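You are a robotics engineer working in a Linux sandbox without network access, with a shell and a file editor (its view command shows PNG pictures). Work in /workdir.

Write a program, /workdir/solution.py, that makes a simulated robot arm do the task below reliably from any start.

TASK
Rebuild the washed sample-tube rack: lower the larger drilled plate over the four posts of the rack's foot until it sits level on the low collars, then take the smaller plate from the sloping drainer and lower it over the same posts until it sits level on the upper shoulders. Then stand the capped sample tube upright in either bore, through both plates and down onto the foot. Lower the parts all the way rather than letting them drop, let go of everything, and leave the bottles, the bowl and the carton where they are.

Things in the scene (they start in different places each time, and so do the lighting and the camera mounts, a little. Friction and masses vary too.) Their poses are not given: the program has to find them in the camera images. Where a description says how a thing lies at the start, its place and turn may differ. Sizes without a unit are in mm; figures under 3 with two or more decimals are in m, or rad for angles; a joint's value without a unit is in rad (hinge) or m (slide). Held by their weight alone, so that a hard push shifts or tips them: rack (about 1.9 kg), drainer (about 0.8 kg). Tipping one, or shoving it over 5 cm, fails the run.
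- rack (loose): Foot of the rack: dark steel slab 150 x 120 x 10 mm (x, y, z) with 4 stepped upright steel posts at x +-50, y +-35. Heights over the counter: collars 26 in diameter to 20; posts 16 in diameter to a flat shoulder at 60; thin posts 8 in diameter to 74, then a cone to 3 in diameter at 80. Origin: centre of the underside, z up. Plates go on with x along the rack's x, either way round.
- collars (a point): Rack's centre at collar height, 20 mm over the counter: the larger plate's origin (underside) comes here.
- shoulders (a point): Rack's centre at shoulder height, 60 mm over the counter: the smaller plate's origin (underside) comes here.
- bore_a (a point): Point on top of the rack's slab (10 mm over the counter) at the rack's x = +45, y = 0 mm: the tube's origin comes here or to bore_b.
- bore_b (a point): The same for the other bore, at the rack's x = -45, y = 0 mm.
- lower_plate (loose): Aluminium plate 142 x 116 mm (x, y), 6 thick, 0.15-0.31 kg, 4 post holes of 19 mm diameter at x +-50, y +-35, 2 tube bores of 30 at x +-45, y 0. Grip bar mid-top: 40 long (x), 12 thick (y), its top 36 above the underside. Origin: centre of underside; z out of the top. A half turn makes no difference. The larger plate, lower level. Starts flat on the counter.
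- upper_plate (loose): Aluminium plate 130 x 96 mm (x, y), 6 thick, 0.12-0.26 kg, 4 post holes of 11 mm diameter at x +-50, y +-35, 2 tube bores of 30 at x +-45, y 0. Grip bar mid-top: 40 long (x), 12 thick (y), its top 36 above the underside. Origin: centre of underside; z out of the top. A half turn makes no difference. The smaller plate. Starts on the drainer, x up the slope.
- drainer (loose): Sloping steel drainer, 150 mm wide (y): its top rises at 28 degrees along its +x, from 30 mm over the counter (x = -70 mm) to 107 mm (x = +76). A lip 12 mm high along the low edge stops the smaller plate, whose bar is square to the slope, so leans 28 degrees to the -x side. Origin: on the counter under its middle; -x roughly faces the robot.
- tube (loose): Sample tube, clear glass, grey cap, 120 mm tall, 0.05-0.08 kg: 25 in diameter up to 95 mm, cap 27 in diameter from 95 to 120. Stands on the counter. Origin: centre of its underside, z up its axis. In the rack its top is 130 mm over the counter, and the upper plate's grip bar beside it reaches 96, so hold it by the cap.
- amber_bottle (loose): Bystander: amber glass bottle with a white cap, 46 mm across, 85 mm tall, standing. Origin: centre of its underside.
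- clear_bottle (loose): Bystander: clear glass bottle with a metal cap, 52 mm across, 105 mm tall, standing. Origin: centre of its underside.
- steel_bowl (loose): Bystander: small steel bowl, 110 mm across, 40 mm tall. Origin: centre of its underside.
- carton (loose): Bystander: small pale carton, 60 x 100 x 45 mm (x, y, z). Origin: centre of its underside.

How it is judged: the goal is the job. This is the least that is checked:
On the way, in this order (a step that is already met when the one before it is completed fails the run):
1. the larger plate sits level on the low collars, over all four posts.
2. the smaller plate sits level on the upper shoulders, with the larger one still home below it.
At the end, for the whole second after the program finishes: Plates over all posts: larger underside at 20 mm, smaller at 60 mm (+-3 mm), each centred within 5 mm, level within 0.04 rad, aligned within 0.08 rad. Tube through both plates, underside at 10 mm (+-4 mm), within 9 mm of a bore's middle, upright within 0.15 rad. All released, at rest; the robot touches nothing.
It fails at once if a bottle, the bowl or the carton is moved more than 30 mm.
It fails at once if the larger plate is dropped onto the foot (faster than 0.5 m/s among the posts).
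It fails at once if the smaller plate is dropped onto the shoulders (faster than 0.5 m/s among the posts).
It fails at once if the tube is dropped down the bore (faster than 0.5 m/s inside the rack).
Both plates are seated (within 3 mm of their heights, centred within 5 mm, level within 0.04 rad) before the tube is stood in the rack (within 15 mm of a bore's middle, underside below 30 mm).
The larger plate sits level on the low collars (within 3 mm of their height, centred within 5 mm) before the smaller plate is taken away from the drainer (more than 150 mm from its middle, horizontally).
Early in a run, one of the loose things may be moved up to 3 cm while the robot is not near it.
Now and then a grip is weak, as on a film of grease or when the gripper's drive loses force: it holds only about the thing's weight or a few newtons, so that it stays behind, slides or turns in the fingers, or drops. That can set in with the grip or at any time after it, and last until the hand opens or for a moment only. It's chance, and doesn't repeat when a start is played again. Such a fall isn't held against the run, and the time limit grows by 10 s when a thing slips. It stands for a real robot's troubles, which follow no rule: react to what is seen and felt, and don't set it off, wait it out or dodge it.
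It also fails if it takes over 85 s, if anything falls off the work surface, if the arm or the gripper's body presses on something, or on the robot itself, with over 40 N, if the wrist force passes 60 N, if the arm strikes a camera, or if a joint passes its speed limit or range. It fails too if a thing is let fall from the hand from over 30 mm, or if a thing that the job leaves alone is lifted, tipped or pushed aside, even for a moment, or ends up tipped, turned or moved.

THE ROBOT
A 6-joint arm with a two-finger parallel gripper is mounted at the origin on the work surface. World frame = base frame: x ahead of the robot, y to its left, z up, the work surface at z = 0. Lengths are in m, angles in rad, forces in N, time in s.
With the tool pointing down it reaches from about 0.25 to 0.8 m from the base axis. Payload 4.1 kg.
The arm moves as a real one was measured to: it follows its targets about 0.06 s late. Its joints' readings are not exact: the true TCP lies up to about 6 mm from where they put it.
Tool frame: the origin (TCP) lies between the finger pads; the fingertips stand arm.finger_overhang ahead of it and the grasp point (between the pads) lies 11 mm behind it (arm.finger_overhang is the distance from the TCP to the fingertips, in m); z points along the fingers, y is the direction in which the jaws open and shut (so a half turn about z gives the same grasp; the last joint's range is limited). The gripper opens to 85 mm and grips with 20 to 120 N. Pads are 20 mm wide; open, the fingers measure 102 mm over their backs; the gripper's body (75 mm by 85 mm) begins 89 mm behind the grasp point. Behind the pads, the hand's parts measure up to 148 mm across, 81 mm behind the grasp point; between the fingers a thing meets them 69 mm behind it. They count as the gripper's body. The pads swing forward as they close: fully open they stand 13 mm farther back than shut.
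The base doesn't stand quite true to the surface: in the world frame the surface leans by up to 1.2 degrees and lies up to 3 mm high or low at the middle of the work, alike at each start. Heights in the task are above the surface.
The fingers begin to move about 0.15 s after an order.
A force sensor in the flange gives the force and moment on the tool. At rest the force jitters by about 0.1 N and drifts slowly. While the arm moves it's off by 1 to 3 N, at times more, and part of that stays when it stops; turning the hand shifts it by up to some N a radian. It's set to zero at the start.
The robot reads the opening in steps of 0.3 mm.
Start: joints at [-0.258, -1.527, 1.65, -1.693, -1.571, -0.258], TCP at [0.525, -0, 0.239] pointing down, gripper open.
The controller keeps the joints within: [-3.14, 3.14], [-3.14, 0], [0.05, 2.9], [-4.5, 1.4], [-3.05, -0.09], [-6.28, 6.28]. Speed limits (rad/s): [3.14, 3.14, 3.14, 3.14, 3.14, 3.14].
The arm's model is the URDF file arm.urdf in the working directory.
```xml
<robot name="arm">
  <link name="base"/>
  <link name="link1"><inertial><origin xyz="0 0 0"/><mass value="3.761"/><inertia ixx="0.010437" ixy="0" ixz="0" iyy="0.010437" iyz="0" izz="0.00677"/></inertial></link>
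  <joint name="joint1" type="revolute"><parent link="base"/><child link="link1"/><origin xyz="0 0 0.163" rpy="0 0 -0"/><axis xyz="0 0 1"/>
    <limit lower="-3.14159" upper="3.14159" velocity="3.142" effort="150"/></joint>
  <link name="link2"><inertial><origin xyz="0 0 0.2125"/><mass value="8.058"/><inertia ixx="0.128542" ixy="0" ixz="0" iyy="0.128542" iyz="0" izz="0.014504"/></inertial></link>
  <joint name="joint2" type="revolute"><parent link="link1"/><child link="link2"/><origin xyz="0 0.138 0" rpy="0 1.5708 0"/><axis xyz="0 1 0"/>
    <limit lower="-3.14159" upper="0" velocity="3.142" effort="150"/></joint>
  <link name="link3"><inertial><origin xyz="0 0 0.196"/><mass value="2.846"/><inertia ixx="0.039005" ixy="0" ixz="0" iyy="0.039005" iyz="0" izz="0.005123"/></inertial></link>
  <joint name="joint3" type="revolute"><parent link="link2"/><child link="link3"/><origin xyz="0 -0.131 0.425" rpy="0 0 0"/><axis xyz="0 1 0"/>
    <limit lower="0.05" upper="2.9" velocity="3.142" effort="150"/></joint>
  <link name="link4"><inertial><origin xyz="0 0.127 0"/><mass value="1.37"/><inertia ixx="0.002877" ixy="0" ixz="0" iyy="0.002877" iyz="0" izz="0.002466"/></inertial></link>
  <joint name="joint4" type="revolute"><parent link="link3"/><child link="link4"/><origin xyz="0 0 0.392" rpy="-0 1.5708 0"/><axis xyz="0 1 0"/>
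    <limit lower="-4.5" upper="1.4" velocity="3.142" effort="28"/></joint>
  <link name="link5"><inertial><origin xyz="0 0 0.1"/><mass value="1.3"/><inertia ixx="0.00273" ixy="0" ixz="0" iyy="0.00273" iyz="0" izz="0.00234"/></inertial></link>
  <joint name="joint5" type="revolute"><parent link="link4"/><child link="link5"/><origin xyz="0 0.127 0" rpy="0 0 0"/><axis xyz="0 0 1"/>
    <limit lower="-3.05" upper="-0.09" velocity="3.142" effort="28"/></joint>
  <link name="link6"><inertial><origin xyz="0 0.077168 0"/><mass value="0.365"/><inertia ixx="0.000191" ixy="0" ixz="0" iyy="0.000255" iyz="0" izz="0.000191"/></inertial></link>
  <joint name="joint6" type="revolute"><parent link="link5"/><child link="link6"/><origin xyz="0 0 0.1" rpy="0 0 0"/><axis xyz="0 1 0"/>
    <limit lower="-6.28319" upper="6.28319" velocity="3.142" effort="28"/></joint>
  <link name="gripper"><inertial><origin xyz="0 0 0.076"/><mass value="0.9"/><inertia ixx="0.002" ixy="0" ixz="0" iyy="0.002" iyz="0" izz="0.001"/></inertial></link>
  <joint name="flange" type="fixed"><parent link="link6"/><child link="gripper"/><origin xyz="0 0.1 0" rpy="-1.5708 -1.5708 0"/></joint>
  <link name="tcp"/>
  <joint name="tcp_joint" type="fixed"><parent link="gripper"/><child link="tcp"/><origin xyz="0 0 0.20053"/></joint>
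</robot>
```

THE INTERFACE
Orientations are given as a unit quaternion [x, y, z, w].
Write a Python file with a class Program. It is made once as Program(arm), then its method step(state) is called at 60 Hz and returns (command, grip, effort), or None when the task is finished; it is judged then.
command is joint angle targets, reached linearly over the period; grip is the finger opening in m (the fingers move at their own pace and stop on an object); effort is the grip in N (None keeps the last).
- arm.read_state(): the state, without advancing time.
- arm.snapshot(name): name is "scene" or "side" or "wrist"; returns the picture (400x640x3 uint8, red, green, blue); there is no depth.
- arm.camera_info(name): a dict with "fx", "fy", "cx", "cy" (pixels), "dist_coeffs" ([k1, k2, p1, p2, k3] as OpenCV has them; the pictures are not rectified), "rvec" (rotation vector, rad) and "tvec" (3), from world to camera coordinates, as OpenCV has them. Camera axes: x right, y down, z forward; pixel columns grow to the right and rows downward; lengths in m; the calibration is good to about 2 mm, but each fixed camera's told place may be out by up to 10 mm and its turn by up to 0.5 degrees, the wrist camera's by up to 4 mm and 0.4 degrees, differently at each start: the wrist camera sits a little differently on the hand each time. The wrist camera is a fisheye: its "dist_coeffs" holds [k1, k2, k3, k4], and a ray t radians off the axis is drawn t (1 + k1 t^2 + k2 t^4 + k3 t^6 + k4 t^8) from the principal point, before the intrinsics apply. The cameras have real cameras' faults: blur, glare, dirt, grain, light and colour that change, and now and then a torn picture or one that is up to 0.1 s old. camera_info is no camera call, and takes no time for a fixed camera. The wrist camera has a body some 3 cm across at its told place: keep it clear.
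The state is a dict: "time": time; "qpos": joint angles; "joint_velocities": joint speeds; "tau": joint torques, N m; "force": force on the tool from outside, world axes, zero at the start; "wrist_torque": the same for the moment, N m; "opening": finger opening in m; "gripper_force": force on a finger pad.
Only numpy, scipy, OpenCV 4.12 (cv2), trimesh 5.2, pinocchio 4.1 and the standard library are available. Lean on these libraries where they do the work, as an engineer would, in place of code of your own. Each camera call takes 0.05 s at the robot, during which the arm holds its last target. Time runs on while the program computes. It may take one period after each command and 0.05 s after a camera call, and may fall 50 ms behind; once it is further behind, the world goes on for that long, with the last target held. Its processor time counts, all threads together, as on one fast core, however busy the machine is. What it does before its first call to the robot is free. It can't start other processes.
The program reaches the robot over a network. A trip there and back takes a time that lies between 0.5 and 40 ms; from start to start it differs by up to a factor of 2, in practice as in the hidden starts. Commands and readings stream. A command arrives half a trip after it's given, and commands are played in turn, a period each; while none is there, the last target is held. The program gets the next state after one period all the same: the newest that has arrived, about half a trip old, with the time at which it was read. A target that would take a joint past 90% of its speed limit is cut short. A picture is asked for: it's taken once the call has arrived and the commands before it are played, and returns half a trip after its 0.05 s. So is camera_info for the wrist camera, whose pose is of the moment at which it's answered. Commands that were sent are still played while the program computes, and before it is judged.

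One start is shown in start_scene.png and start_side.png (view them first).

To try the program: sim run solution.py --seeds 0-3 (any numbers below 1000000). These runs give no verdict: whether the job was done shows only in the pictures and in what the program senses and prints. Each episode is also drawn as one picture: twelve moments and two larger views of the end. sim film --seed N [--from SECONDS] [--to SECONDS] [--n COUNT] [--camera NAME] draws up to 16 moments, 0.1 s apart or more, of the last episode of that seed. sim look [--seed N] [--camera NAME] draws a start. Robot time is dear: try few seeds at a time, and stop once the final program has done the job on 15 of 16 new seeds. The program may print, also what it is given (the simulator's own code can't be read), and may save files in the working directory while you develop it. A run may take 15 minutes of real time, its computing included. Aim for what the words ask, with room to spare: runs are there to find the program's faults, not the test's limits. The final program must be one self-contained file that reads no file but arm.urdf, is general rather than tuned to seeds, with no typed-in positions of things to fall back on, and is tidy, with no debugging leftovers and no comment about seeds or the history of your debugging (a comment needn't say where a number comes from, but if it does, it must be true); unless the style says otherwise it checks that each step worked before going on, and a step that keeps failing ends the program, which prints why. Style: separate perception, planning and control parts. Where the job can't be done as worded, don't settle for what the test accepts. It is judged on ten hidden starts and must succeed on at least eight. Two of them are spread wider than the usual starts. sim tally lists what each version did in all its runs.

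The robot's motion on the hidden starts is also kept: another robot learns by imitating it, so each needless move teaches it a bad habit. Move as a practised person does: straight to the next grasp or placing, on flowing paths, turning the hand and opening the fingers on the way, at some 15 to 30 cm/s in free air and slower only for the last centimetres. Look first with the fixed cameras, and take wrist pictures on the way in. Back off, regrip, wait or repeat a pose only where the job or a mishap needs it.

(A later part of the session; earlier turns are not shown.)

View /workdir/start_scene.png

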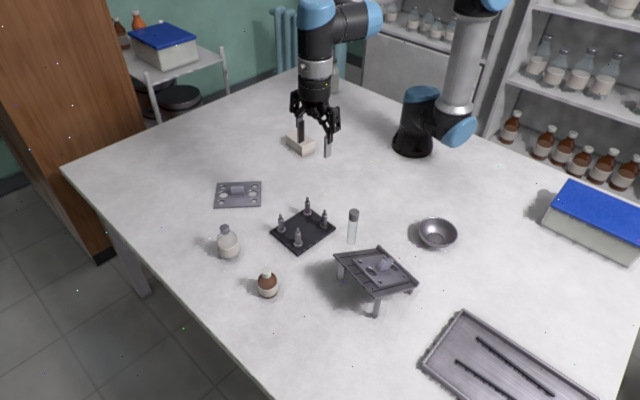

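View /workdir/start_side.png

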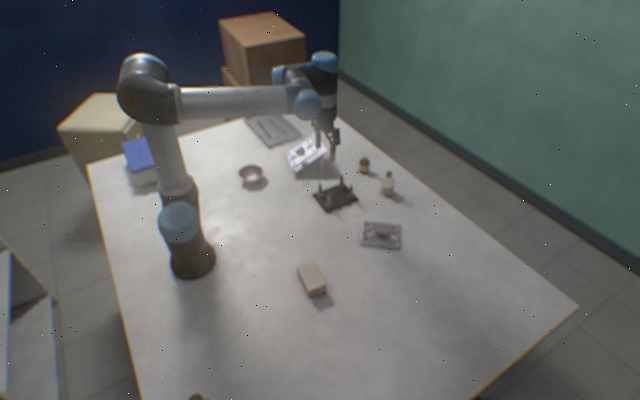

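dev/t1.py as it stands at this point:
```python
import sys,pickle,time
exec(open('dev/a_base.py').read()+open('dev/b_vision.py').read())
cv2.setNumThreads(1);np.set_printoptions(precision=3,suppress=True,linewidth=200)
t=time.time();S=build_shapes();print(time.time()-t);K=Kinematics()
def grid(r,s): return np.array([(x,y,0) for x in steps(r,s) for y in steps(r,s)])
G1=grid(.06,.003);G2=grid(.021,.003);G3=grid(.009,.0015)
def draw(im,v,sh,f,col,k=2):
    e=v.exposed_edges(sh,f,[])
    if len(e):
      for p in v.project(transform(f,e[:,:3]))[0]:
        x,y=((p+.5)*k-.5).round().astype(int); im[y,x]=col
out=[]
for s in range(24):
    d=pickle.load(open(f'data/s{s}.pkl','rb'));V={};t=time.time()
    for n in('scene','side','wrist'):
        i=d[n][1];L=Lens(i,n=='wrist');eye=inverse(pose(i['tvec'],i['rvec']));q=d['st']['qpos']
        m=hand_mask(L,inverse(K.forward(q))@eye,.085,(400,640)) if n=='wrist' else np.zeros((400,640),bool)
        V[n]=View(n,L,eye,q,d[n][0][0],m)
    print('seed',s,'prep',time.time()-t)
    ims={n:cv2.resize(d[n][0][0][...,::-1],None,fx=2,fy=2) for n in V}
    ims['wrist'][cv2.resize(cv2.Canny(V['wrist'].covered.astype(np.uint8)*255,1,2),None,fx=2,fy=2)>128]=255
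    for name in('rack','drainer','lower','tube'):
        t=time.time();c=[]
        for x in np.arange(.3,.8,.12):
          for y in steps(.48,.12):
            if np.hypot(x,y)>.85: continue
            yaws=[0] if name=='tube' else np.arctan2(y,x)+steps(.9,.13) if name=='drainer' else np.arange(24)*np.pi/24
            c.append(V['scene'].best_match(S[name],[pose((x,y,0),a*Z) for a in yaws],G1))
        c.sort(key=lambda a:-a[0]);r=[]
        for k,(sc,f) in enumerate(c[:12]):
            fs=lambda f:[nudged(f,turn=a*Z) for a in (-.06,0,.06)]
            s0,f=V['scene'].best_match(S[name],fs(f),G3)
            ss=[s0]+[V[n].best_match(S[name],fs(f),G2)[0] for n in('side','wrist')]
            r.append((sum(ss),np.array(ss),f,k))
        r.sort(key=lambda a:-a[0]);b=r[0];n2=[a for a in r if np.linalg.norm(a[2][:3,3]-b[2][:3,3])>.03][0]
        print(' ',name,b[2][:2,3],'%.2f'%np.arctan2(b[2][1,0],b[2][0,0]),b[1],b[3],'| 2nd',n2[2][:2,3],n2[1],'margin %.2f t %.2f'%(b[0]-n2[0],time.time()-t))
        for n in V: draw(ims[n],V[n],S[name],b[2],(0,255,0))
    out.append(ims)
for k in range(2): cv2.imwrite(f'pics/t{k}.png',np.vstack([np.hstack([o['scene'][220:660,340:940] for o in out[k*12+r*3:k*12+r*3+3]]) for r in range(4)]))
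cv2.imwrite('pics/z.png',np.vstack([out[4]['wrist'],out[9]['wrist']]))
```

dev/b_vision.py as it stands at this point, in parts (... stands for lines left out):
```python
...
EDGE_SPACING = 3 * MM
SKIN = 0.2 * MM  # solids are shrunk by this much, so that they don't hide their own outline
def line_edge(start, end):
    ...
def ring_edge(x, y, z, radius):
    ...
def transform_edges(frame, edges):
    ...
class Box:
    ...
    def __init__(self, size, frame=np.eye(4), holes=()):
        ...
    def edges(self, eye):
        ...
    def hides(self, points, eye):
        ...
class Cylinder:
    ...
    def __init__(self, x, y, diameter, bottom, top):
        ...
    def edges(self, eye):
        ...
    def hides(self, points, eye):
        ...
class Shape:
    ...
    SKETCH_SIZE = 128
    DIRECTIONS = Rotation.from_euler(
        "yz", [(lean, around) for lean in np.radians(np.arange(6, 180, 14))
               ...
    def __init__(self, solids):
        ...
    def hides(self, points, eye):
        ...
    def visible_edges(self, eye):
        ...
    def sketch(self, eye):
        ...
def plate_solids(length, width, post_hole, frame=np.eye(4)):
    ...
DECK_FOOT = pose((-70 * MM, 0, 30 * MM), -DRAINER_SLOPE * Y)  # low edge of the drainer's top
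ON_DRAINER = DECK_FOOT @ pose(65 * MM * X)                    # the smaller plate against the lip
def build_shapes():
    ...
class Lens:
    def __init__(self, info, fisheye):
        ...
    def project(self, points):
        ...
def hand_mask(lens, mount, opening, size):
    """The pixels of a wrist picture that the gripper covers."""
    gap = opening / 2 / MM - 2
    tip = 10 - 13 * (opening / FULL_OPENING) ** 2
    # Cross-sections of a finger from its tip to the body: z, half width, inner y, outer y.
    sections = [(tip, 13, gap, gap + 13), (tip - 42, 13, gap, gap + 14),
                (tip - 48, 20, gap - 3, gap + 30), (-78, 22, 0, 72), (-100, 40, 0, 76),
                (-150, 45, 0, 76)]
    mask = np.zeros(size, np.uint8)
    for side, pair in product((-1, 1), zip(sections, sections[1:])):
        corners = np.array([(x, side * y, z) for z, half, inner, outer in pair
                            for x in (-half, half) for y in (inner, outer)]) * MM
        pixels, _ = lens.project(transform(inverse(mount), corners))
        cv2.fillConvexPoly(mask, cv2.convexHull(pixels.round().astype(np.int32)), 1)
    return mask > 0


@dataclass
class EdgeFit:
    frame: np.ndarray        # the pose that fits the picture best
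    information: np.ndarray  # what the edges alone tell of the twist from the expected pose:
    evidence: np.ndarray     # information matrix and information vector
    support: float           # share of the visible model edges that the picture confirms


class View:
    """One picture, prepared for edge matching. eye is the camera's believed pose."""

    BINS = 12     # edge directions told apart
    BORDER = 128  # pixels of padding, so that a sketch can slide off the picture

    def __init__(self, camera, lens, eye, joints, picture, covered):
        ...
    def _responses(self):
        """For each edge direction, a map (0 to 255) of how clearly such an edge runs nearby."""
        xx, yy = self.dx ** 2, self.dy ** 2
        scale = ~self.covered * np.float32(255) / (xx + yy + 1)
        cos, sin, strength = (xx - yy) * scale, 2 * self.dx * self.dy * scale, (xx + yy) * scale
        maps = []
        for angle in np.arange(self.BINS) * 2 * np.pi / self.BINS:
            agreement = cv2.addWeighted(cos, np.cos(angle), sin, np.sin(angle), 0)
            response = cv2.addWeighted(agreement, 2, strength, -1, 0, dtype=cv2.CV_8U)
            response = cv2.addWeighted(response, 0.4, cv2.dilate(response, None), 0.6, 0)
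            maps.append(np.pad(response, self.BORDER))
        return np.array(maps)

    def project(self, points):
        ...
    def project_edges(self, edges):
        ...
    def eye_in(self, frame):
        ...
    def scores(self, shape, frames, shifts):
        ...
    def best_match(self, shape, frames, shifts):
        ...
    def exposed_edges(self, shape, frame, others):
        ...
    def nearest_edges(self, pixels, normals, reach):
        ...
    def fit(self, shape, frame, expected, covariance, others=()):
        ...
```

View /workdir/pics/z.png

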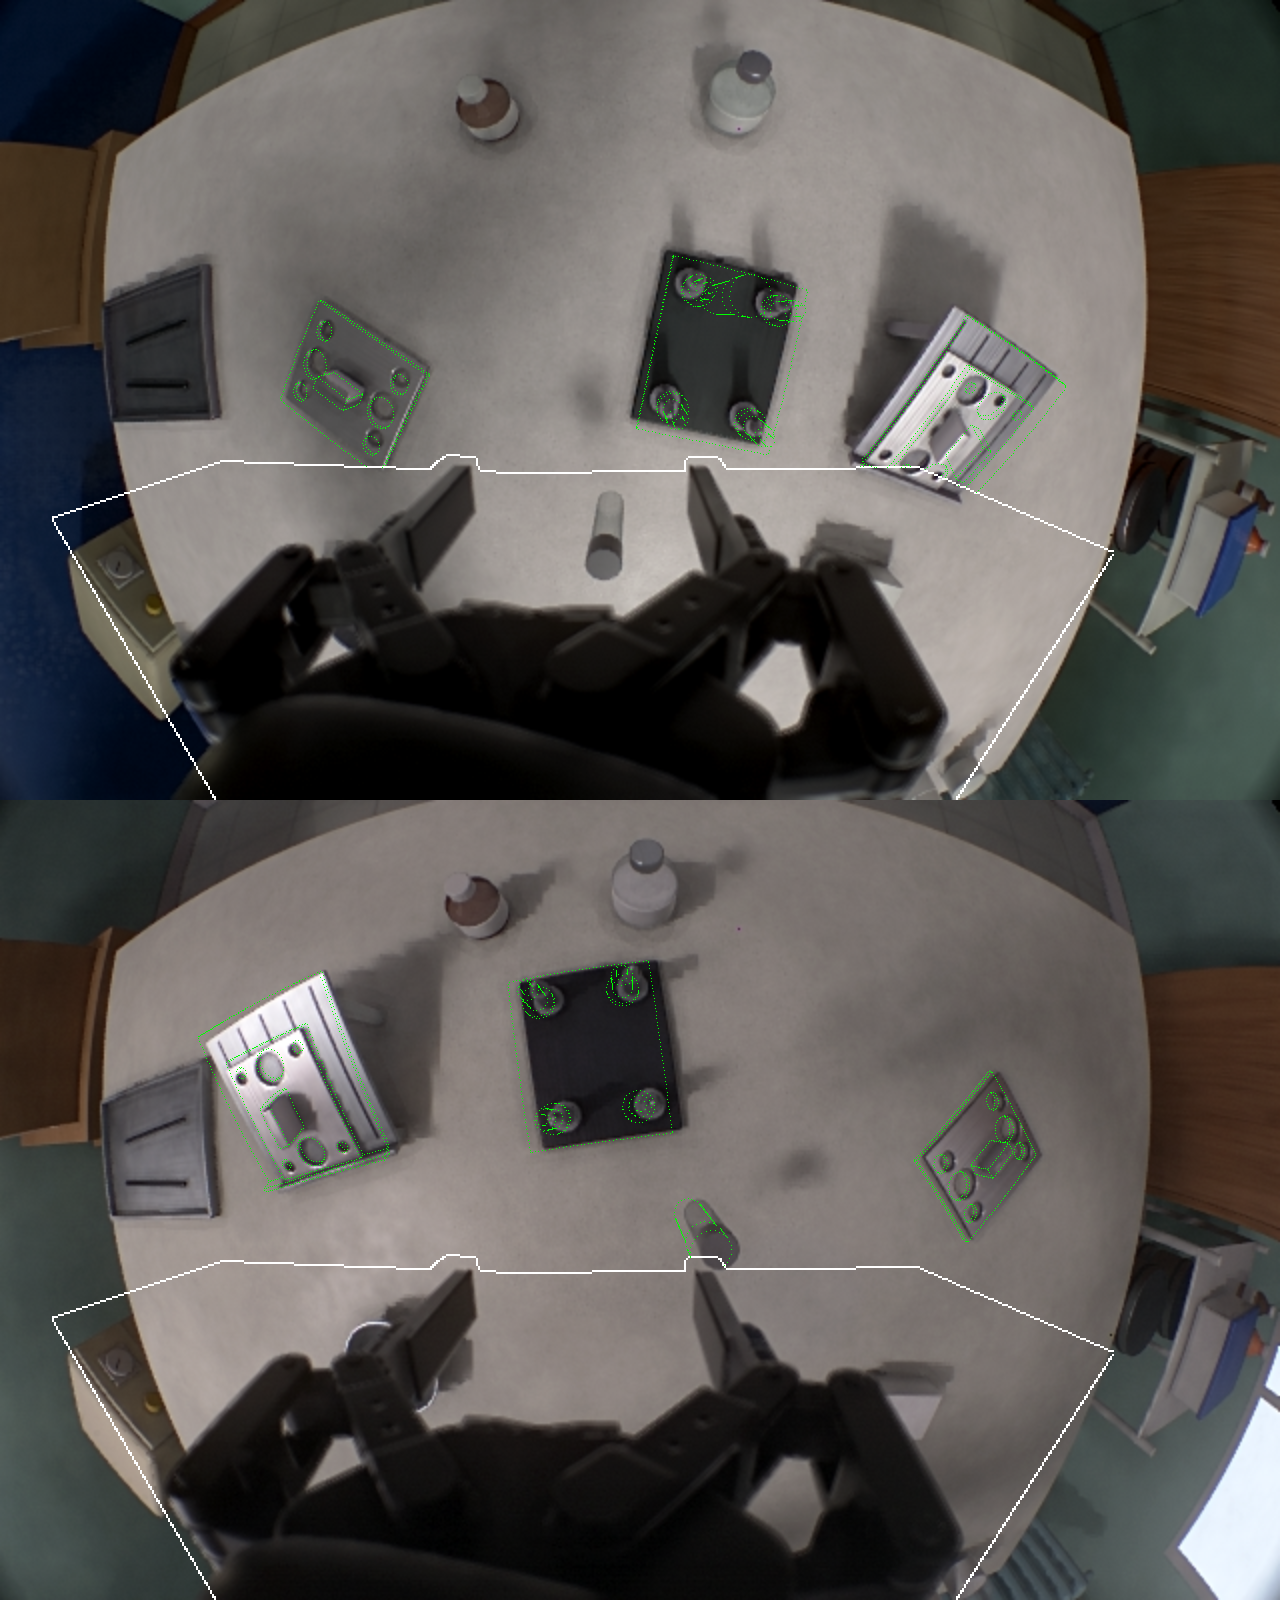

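```bash
cd /workdir; python3 - <<'E'
p='dev/b_vision.py';s=open(p).read()
s=s.replace('''(tip - 48, 20, gap - 3, gap + 30), (-78, 22, 0, 72), (-100, 40, 0, 76),
                (-150, 45, 0, 76)]''','''(tip - 46, 20, gap - 1, gap + 30), (-88, 21, 4, 74), (-89, 21, 0, 74),
                (-110, 24, 0, 74), (-125, 36, 0, 50)]''')
s=s.replace('"""The pixels of a wrist picture that the gripper covers."""','"""The pixels that the gripper covers, for a camera at mount in the tool frame."""')
s=s.replace("scale = ~self.covered * np.float32(255) / (xx + yy + 1)","scale = 255 / (xx + yy + 1)")
s=s.replace("            maps.append(np.pad","            response[self.covered] = self.UNKNOWN\n            maps.append(np.pad")
s=s.replace("    BORDER = 128  # pixels of padding, so that a sketch can slide off the picture\n","    BORDER = 128  # pixels of padding, so that a sketch can slide off the picture\n    UNKNOWN = 90  # response where the gripper is in the way\n")
open(p,'w').write(s)
E
cat > dev/c_belief.py <<'E'
# ======================================================================================
# Perception: what is where
# ======================================================================================

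class Belief:
    """A tree of frames, with one Kalman filter over the errors of them all.

    A frame's error is a twist along its parent's axes; the hand's is the joint offsets.
    """

    NAMES = ("hand", "wrist", "scene", "side", "counter", "rack", "drainer", "lower", "upper", "tube")

    def __init__(self, kinematics):
        self.kinematics = kinematics
        self.slots = {name: slice(6 * i, 6 * i + 6) for i, name in enumerate(self.NAMES)}
        self.covariance = np.zeros((6 * len(self.NAMES),) * 2)
        self.parent, self.local = {"hand": None}, {}
        self.joint_offsets = np.zeros(6)
        self.loosen("hand", np.full(6, 0.003))

    def put(self, name, parent, local, deviations):
        self.parent[name], self.local[name] = parent, local
        self.covariance[self.slots[name]] = self.covariance[:, self.slots[name]] = 0
        self.loosen(name, deviations)

    def loosen(self, name, deviations):
        self.covariance[self.slots[name], self.slots[name]] += np.diag(deviations ** 2)

    def frame(self, name, joints=None):
        """World pose. The joint readings are needed for the hand and for what it carries."""
        if name is None:
            return np.eye(4)
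        if name == "hand":
            return self.kinematics.forward(joints + self.joint_offsets)
        return self.frame(self.parent[name], joints) @ self.local[name]

    def sensitivity(self, name, point, joints):
        """The twist of a world point that moves with the frame, per error in the filter."""
        result = np.zeros((6, len(self.covariance)))
        while name is not None:
            if name == "hand":
                block = self.kinematics.jacobian(joints)
            else:
                block = np.kron(np.eye(2), self.frame(self.parent[name], joints)[:3, :3])
            block[:3] -= pin.skew(point - self.frame(name, joints)[:3, 3]) @ block[3:]
            result[:, self.slots[name]] = block
            name = self.parent[name]
        return result

    def update(self, sensitivity, uncertainty, fit):
        """Take in an edge fit, whose twist had the given covariance beforehand."""
        gain = self.covariance @ sensitivity.T @ inverse(np.eye(6) + fit.information @ uncertainty)
        errors = gain @ fit.evidence
        self.covariance -= gain @ fit.information @ sensitivity @ self.covariance
        self.covariance = (self.covariance + self.covariance.T) / 2
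        self.joint_offsets = self.joint_offsets + errors[self.slots["hand"]]
        for name, local in self.local.items():
            self.local[name] = nudged(local, *np.split(errors[self.slots[name]], 2))


def level_shifts(reach, step):
    x, y = np.meshgrid(steps(reach, step), steps(reach, step))
    return np.column_stack([x.ravel(), y.ravel(), np.zeros(x.size)])


class Perception:
    CAMERAS = ("scene", "side", "wrist")
    TILE = 0.12  # the counter is searched in squares this wide
    FOOTPRINT = {"rack": 60 * MM, "drainer": 70 * MM, "lower": 55 * MM, "upper": 45 * MM,
                 "tube": 15 * MM}  # radius of counter that a thing has to itself
    MIN_SUPPORT = 0.33

    def __init__(self, arm, belief):
        self.arm, self.belief = arm, belief
        self.shapes = build_shapes()
        self.lenses = {}

    def set_up(self, joints):
        """Start the belief from the told camera poses and a level counter."""
        self.belief.put("counter", None, pose(0.55 * X), spread(0, 2, 0.7, 0))
        for camera in self.CAMERAS:
            info = self.arm.camera_info(camera)
            self.lenses[camera] = Lens(info, fisheye=camera == "wrist")
            eye = inverse(pose(info["tvec"], info["rvec"]))
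            if camera == "wrist":
                mount = inverse(self.belief.frame("hand", joints)) @ eye
                self.belief.put(camera, "hand", mount, spread(2, 2, 0.2, 0.2))
            else:
                self.belief.put(camera, None, eye, spread(5, 5, 0.25, 0.25))

    def look(self, camera, state):
        """Take a picture. The arm must be at rest, in the given state."""
        picture = self.arm.snapshot(camera)
        lens, joints = self.lenses[camera], state["qpos"]
        eye = self.belief.frame(camera, joints)
        mount = inverse(self.belief.frame("hand", joints)) @ eye
        covered = hand_mask(lens, mount, state["opening"], picture.shape[:2])
        return View(camera, lens, eye, joints, picture, covered)

    def track(self, view, name):
        """Find a thing about where it is believed to be and update the belief. True if seen."""
        belief, shape = self.belief, self.shapes[name]
        view.eye = belief.frame(view.camera, view.joints)
        expected = belief.frame(name, view.joints)
        sensitivity = (belief.sensitivity(name, expected[:3, 3], view.joints)
                       - belief.sensitivity(view.camera, expected[:3, 3], view.joints))
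        distance = np.linalg.norm(view.eye_in(expected))
        edge_bias = distance * spread(1.2, 2.5, 1.0, 0.4)
        uncertainty = sensitivity @ belief.covariance @ sensitivity.T + np.diag(edge_bias ** 2)
        reach = 3 * np.sqrt(np.diag(uncertainty))
        pixel = distance / view.lens.matrix[0, 0]
        frame = expected
        for share in (1, 0.25):
            turned = [nudged(frame, turn=yaw * Z) for yaw in steps(share * reach[5], 0.04)]
            _, frame = view.best_match(shape, turned, level_shifts(share * reach[:2].max(), pixel))
        fit = view.fit(shape, frame, expected, uncertainty, self._others(view, name))
        if fit is None or fit.support < self.MIN_SUPPORT:
            return False
        belief.update(sensitivity, uncertainty, fit)
        return True

    def discover(self, views, name):
        """Search the whole counter for a thing that stands on it. True if found."""
        shape, counter = self.shapes[name], self.belief.frame("counter")
        for view in views:
            view.eye = self.belief.frame(view.camera, view.joints)
        shifts = level_shifts(self.TILE / 2, 3 * MM)
        hits = []
        for x, y in product(np.arange(0.3, 0.8, self.TILE), steps(0.48, self.TILE)):
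            if np.hypot(x, y) < 0.87:
                place = np.r_[(x, y) - counter[:2, 3], 0]
                frames = [counter @ pose(place, yaw * Z) for yaw in self._yaws(name, x, y)]
                hits.append(views[0].best_match(shape, frames, shifts))
        hits = sorted((hit for hit in hits if self._has_room(name, hit[1])), key=lambda h: -h[0])
        disagreement = 21 * MM if name == "rack" else 12 * MM if name == "drainer" else 6 * MM
        confirmed = [self._confirm(views, shape, frame, disagreement)
                     for _, frame in hits[:16 if name == "tube" else 8]]
        _, frame = max(confirmed, key=lambda hit: hit[0])
        local = inverse(counter) @ frame
        local[2, 3] = 0
        self.belief.put(name, "counter", local, spread(6, 0.1, 0.05, 0 if name == "tube" else 2))
        return sum(self.track(view, name) for view in views) >= 2

    @staticmethod
    def _yaws(name, x, y):
        if name == "tube":
            return [0]
        if name == "drainer":
            return np.arctan2(y, x) / 2 + steps(1.2, 0.15)
        return np.linspace(0, np.pi, 21, endpoint=False)

    @staticmethod
    def _confirm(views, shape, frame, disagreement):
        """Total score of a rough pose over cameras that disagree a little, and a better pose."""
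        turned = [nudged(frame, turn=yaw * Z) for yaw in steps(0.06, 0.06)]
        matches = [view.best_match(shape, turned, level_shifts(disagreement, 2 * MM))
                   for view in views]
        return sum(score for score, _ in matches), matches[0][1]

    def _placed_besides(self, name):
        return [other for other in self.shapes if other != name and other in self.belief.local]

    def _has_room(self, name, frame):
        return all(np.linalg.norm((self.belief.frame(other) - frame)[:2, 3])
                   > self.FOOTPRINT[name] + self.FOOTPRINT[other]
                   for other in self._placed_besides(name) if self.belief.parent[other] == "counter")

    def _others(self, view, name):
        """The shapes and poses of the things that may hide part of this one."""
        here = self.belief.frame(name, view.joints)
        frames = {other: self.belief.frame(other, view.joints)
                  for other in self._placed_besides(name) if "drainer" not in (name, other)}
        return [(self.shapes[other], frame) for other, frame in frames.items()
                if np.linalg.norm((frame - here)[:2, 3]) < 0.2]


E
cat > dev/lib.py <<'E'
import os;os.environ['OMP_NUM_THREADS']='1';os.environ['OPENBLAS_NUM_THREADS']='1'
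import sys,pickle,time,glob
for f in sorted(glob.glob('/workdir/dev/[a-f]_*.py')): exec(compile(open(f).read(),f,'exec'))
cv2.setNumThreads(1);np.set_printoptions(precision=3,suppress=True,linewidth=200)
def draw(im,v,sh,f,col=(0,255,0),k=2,others=[]):
    e=v.exposed_edges(sh,f,others)
    if len(e):
      for p in v.project(transform(f,e[:,:3]))[0]:
        x,y=((p+.5)*k-.5).round().astype(int); im[y,x]=col
def show(T): return np.r_[T[:3,3]*1e3,np.degrees(Rotation.from_matrix(T[:3,:3]).as_euler('xyz'))].round(2)
E
cat > dev/t2.py <<'E'
exec(open('/workdir/dev/lib.py').read())
S=build_shapes();build_shapes=lambda:S;K=Kinematics()
class Arm:
    def __init__(s,d): s.d=d
    def snapshot(s,n): return s.d[n][0][int(sys.argv[1])]
    def camera_info(s,n): return s.d[n][1]
sup=[];of=View.fit
def f(*a,**k):
    r=of(*a,**k);sup.append(r.support if r else -1);return r
View.fit=f
out=[]
for s in range(24):
    d=pickle.load(open(f'data/s{s}.pkl','rb'));B=Belief(K);P=Perception(Arm(d),B);P.set_up(d['st']['qpos']);t=time.time()
    V=[P.look(c,d['st']) for c in P.CAMERAS];sup.clear()
    ok=[P.discover(V,n) for n in('rack','drainer','lower','tube')]
    print(s,all(ok),'%.2f'%(time.time()-t),np.round(sup,2),show(B.frame('counter'))[2:5],show(B.frame('drainer'))[[0,1,5]],show(B.frame('tube'))[:2])
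    ims={}
    for v in V:
        im=cv2.resize(d[v.camera][0][0][...,::-1],None,fx=2,fy=2);v.eye=B.frame(v.camera,v.joints)
        im[cv2.resize(cv2.Canny(v.covered.astype(np.uint8)*255,1,2),None,fx=2,fy=2)>128]=255
        for n in('rack','drainer','lower','tube'): draw(im,v,S[n],B.frame(n))
        ims[v.camera]=im
    out.append(ims)
for k in range(2): cv2.imwrite(f'pics/t{k}.png',np.vstack([np.hstack([o['scene'][220:660,340:940] for o in out[k*12+r*3:k*12+r*3+3]]) for r in range(4)]))
cv2.imwrite('pics/z.png',np.vstack([out[4]['wrist'],out[9]['wrist']]))
E
python3 dev/t2.py 0
```

View /workdir/pics/z.png

View /workdir/pics/t0.png

```text
0 True 1.20 [0.5  0.46 0.67 0.5  0.53 0.54 0.43 0.49 0.67 0.5  0.48 0.81] [-2.04 -0.89 -0.1 ] [ 630.44 -314.17    9.3 ] [ 503.65 -102.35]
1 True 1.22 [0.52 0.44 0.69 0.47 0.53 0.5  0.5  0.57 0.57 0.54 0.41 0.76] [-2.6  -0.71 -0.08] [ 469.6  -434.51    3.39] [ 503.69 -128.08]
2 True 1.20 [0.54 0.45 0.72 0.59 0.59 0.61 0.55 0.51 0.69 0.62 0.51 0.79] [-3.08 -0.67 -0.18] [ 453.02 -369.05  -42.16] [489.32 -26.07]
3 True 0.98 [0.5  0.34 0.68 0.55 0.43 0.59 0.58 0.55 0.59 0.59 0.35 0.84] [-1.97 -0.86  0.44] [ 532.36 -328.    -25.83] [530.95 -53.18]
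4 True 0.77 [0.54 0.44 0.71 0.55 0.35 0.56 0.72 0.36 0.55 0.72 0.31 0.92] [-3.12 -0.57 -0.2 ] [ 515.2  -313.68  -18.84] [414.48  -7.9 ]
5 True 0.77 [0.53 0.43 0.65 0.43 0.42 0.64 0.48 0.48 0.56 0.58 0.46 0.89] [-2.21 -1.31 -0.03] [387.41 395.82 -12.6 ] [438.7   37.82]
6 True 1.11 [0.49 0.43 0.61 0.52 0.45 0.45 0.5  0.3  0.54 0.58 0.19 0.66] [-1.7  -1.09 -0.02] [511.56 328.49 -18.9 ] [545.09 -11.86]
7 True 1.13 [0.5  0.42 0.69 0.5  0.54 0.6  0.55 0.47 0.58 0.67 0.5  0.88] [-2.   -0.81  0.37] [ 532.04 -334.4   -13.01] [482.73 -55.09]
8 True 1.02 [0.54 0.41 0.74 0.5  0.43 0.53 0.45 0.45 0.66 0.53 0.32 0.83] [-2.01 -1.2  -0.11] [557.44 233.58  -9.69] [491.93 -21.07]
9 True 0.93 [0.54 0.44 0.73 0.44 0.35 0.49 0.55 0.34 0.6  0.61 0.48 0.81] [-2.64 -0.84 -0.17] [624.85 273.34  11.91] [502.57 -78.5 ]
10 True 0.74 [ 0.49  0.46  0.71  0.51  0.5   0.43  0.48  0.54  0.62  0.39  0.45 -1.  ] [-2.41 -0.88 -0.06] [ 548.42 -272.62   11.96] [ 400.2  -142.14]
11 True 0.75 [0.56 0.51 0.58 0.43 0.33 0.56 0.51 0.59 0.61 0.68 0.35 0.87] [-1.75 -0.67 -0.39] [399.83 411.18   6.25] [492.8   73.92]
12 True 0.74 [0.49 0.47 0.69 0.53 0.53 0.52 0.59 0.42 0.51 0.62 0.47 0.8 ] [-1.57 -0.79 -0.51] [ 567.67 -186.26    8.62] [462.02  53.55]
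13 True 0.93 [0.53 0.44 0.73 0.49 0.46 0.47 0.53 0.29 0.69 0.62 0.38 0.88] [-1.67 -1.26 -0.46] [ 686.33 -169.73   -1.94] [436.9   28.88]
14 True 0.81 [0.51 0.46 0.69 0.48 0.38 0.55 0.64 0.41 0.59 0.6  0.44 0.87] [-2.75 -0.91 -0.13] [494.55 340.27  19.41] [423.03 -10.62]
15 True 0.74 [0.48 0.45 0.73 0.48 0.31 0.45 0.62 0.43 0.58 0.68 0.32 0.93] [-2.03 -0.81 -0.11] [508.56 323.96  17.25] [443.27 -24.64]
16 True 0.76 [0.6  0.46 0.71 0.43 0.39 0.45 0.57 0.53 0.59 0.72 0.31 0.83] [-2.79 -0.43 -0.39] [ 465.63 -300.48    9.32] [492.29  95.8 ]
17 True 0.79 [0.55 0.4  0.7  0.48 0.41 0.49 0.59 0.31 0.65 0.61 0.31 0.86] [-1.62 -1.03 -0.03] [479.11 319.26   9.58] [492.39 -98.44]
18 True 0.80 [0.49 0.49 0.7  0.44 0.33 0.48 0.58 0.39 0.58 0.48 0.26 0.67] [-2.71 -1.14 -0.75] [574.78 275.42  19.75] [545.    82.36]
19 True 0.73 [0.59 0.49 0.71 0.54 0.47 0.49 0.63 0.39 0.69 0.72 0.4  0.85] [-2.22 -0.73 -0.23] [522.27 240.07 -25.52] [486.6   19.68]
20 True 0.70 [0.58 0.47 0.67 0.45 0.5  0.53 0.69 0.49 0.67 0.68 0.39 0.92] [-0.35 -0.25 -0.18] [480.59 228.81   2.7 ] [ 469.08 -134.41]
21 False 0.74 [ 0.54  0.37  0.7   0.41  0.3   0.43  0.57  0.45  0.55  0.65  0.31 -1.  ] [-0.66 -1.23  0.27] [578.73 221.67 -14.36] [404.04 167.28]
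22 True 0.76 [ 0.5   0.41  0.68  0.48  0.41  0.53  0.58  0.47  0.63  0.55  0.45 -1.  ] [-3.2  -0.93 -0.37] [609.53 290.71   1.42] [415.4  -90.74]
23 True 0.75 [ 0.52  0.5   0.74  0.5   0.53  0.52  0.45  0.37  0.61  0.65  0.34 -1.  ] [-1.52 -0.5   0.11] [ 657.03 -280.83   -0.48] [414.74 146.42]
```

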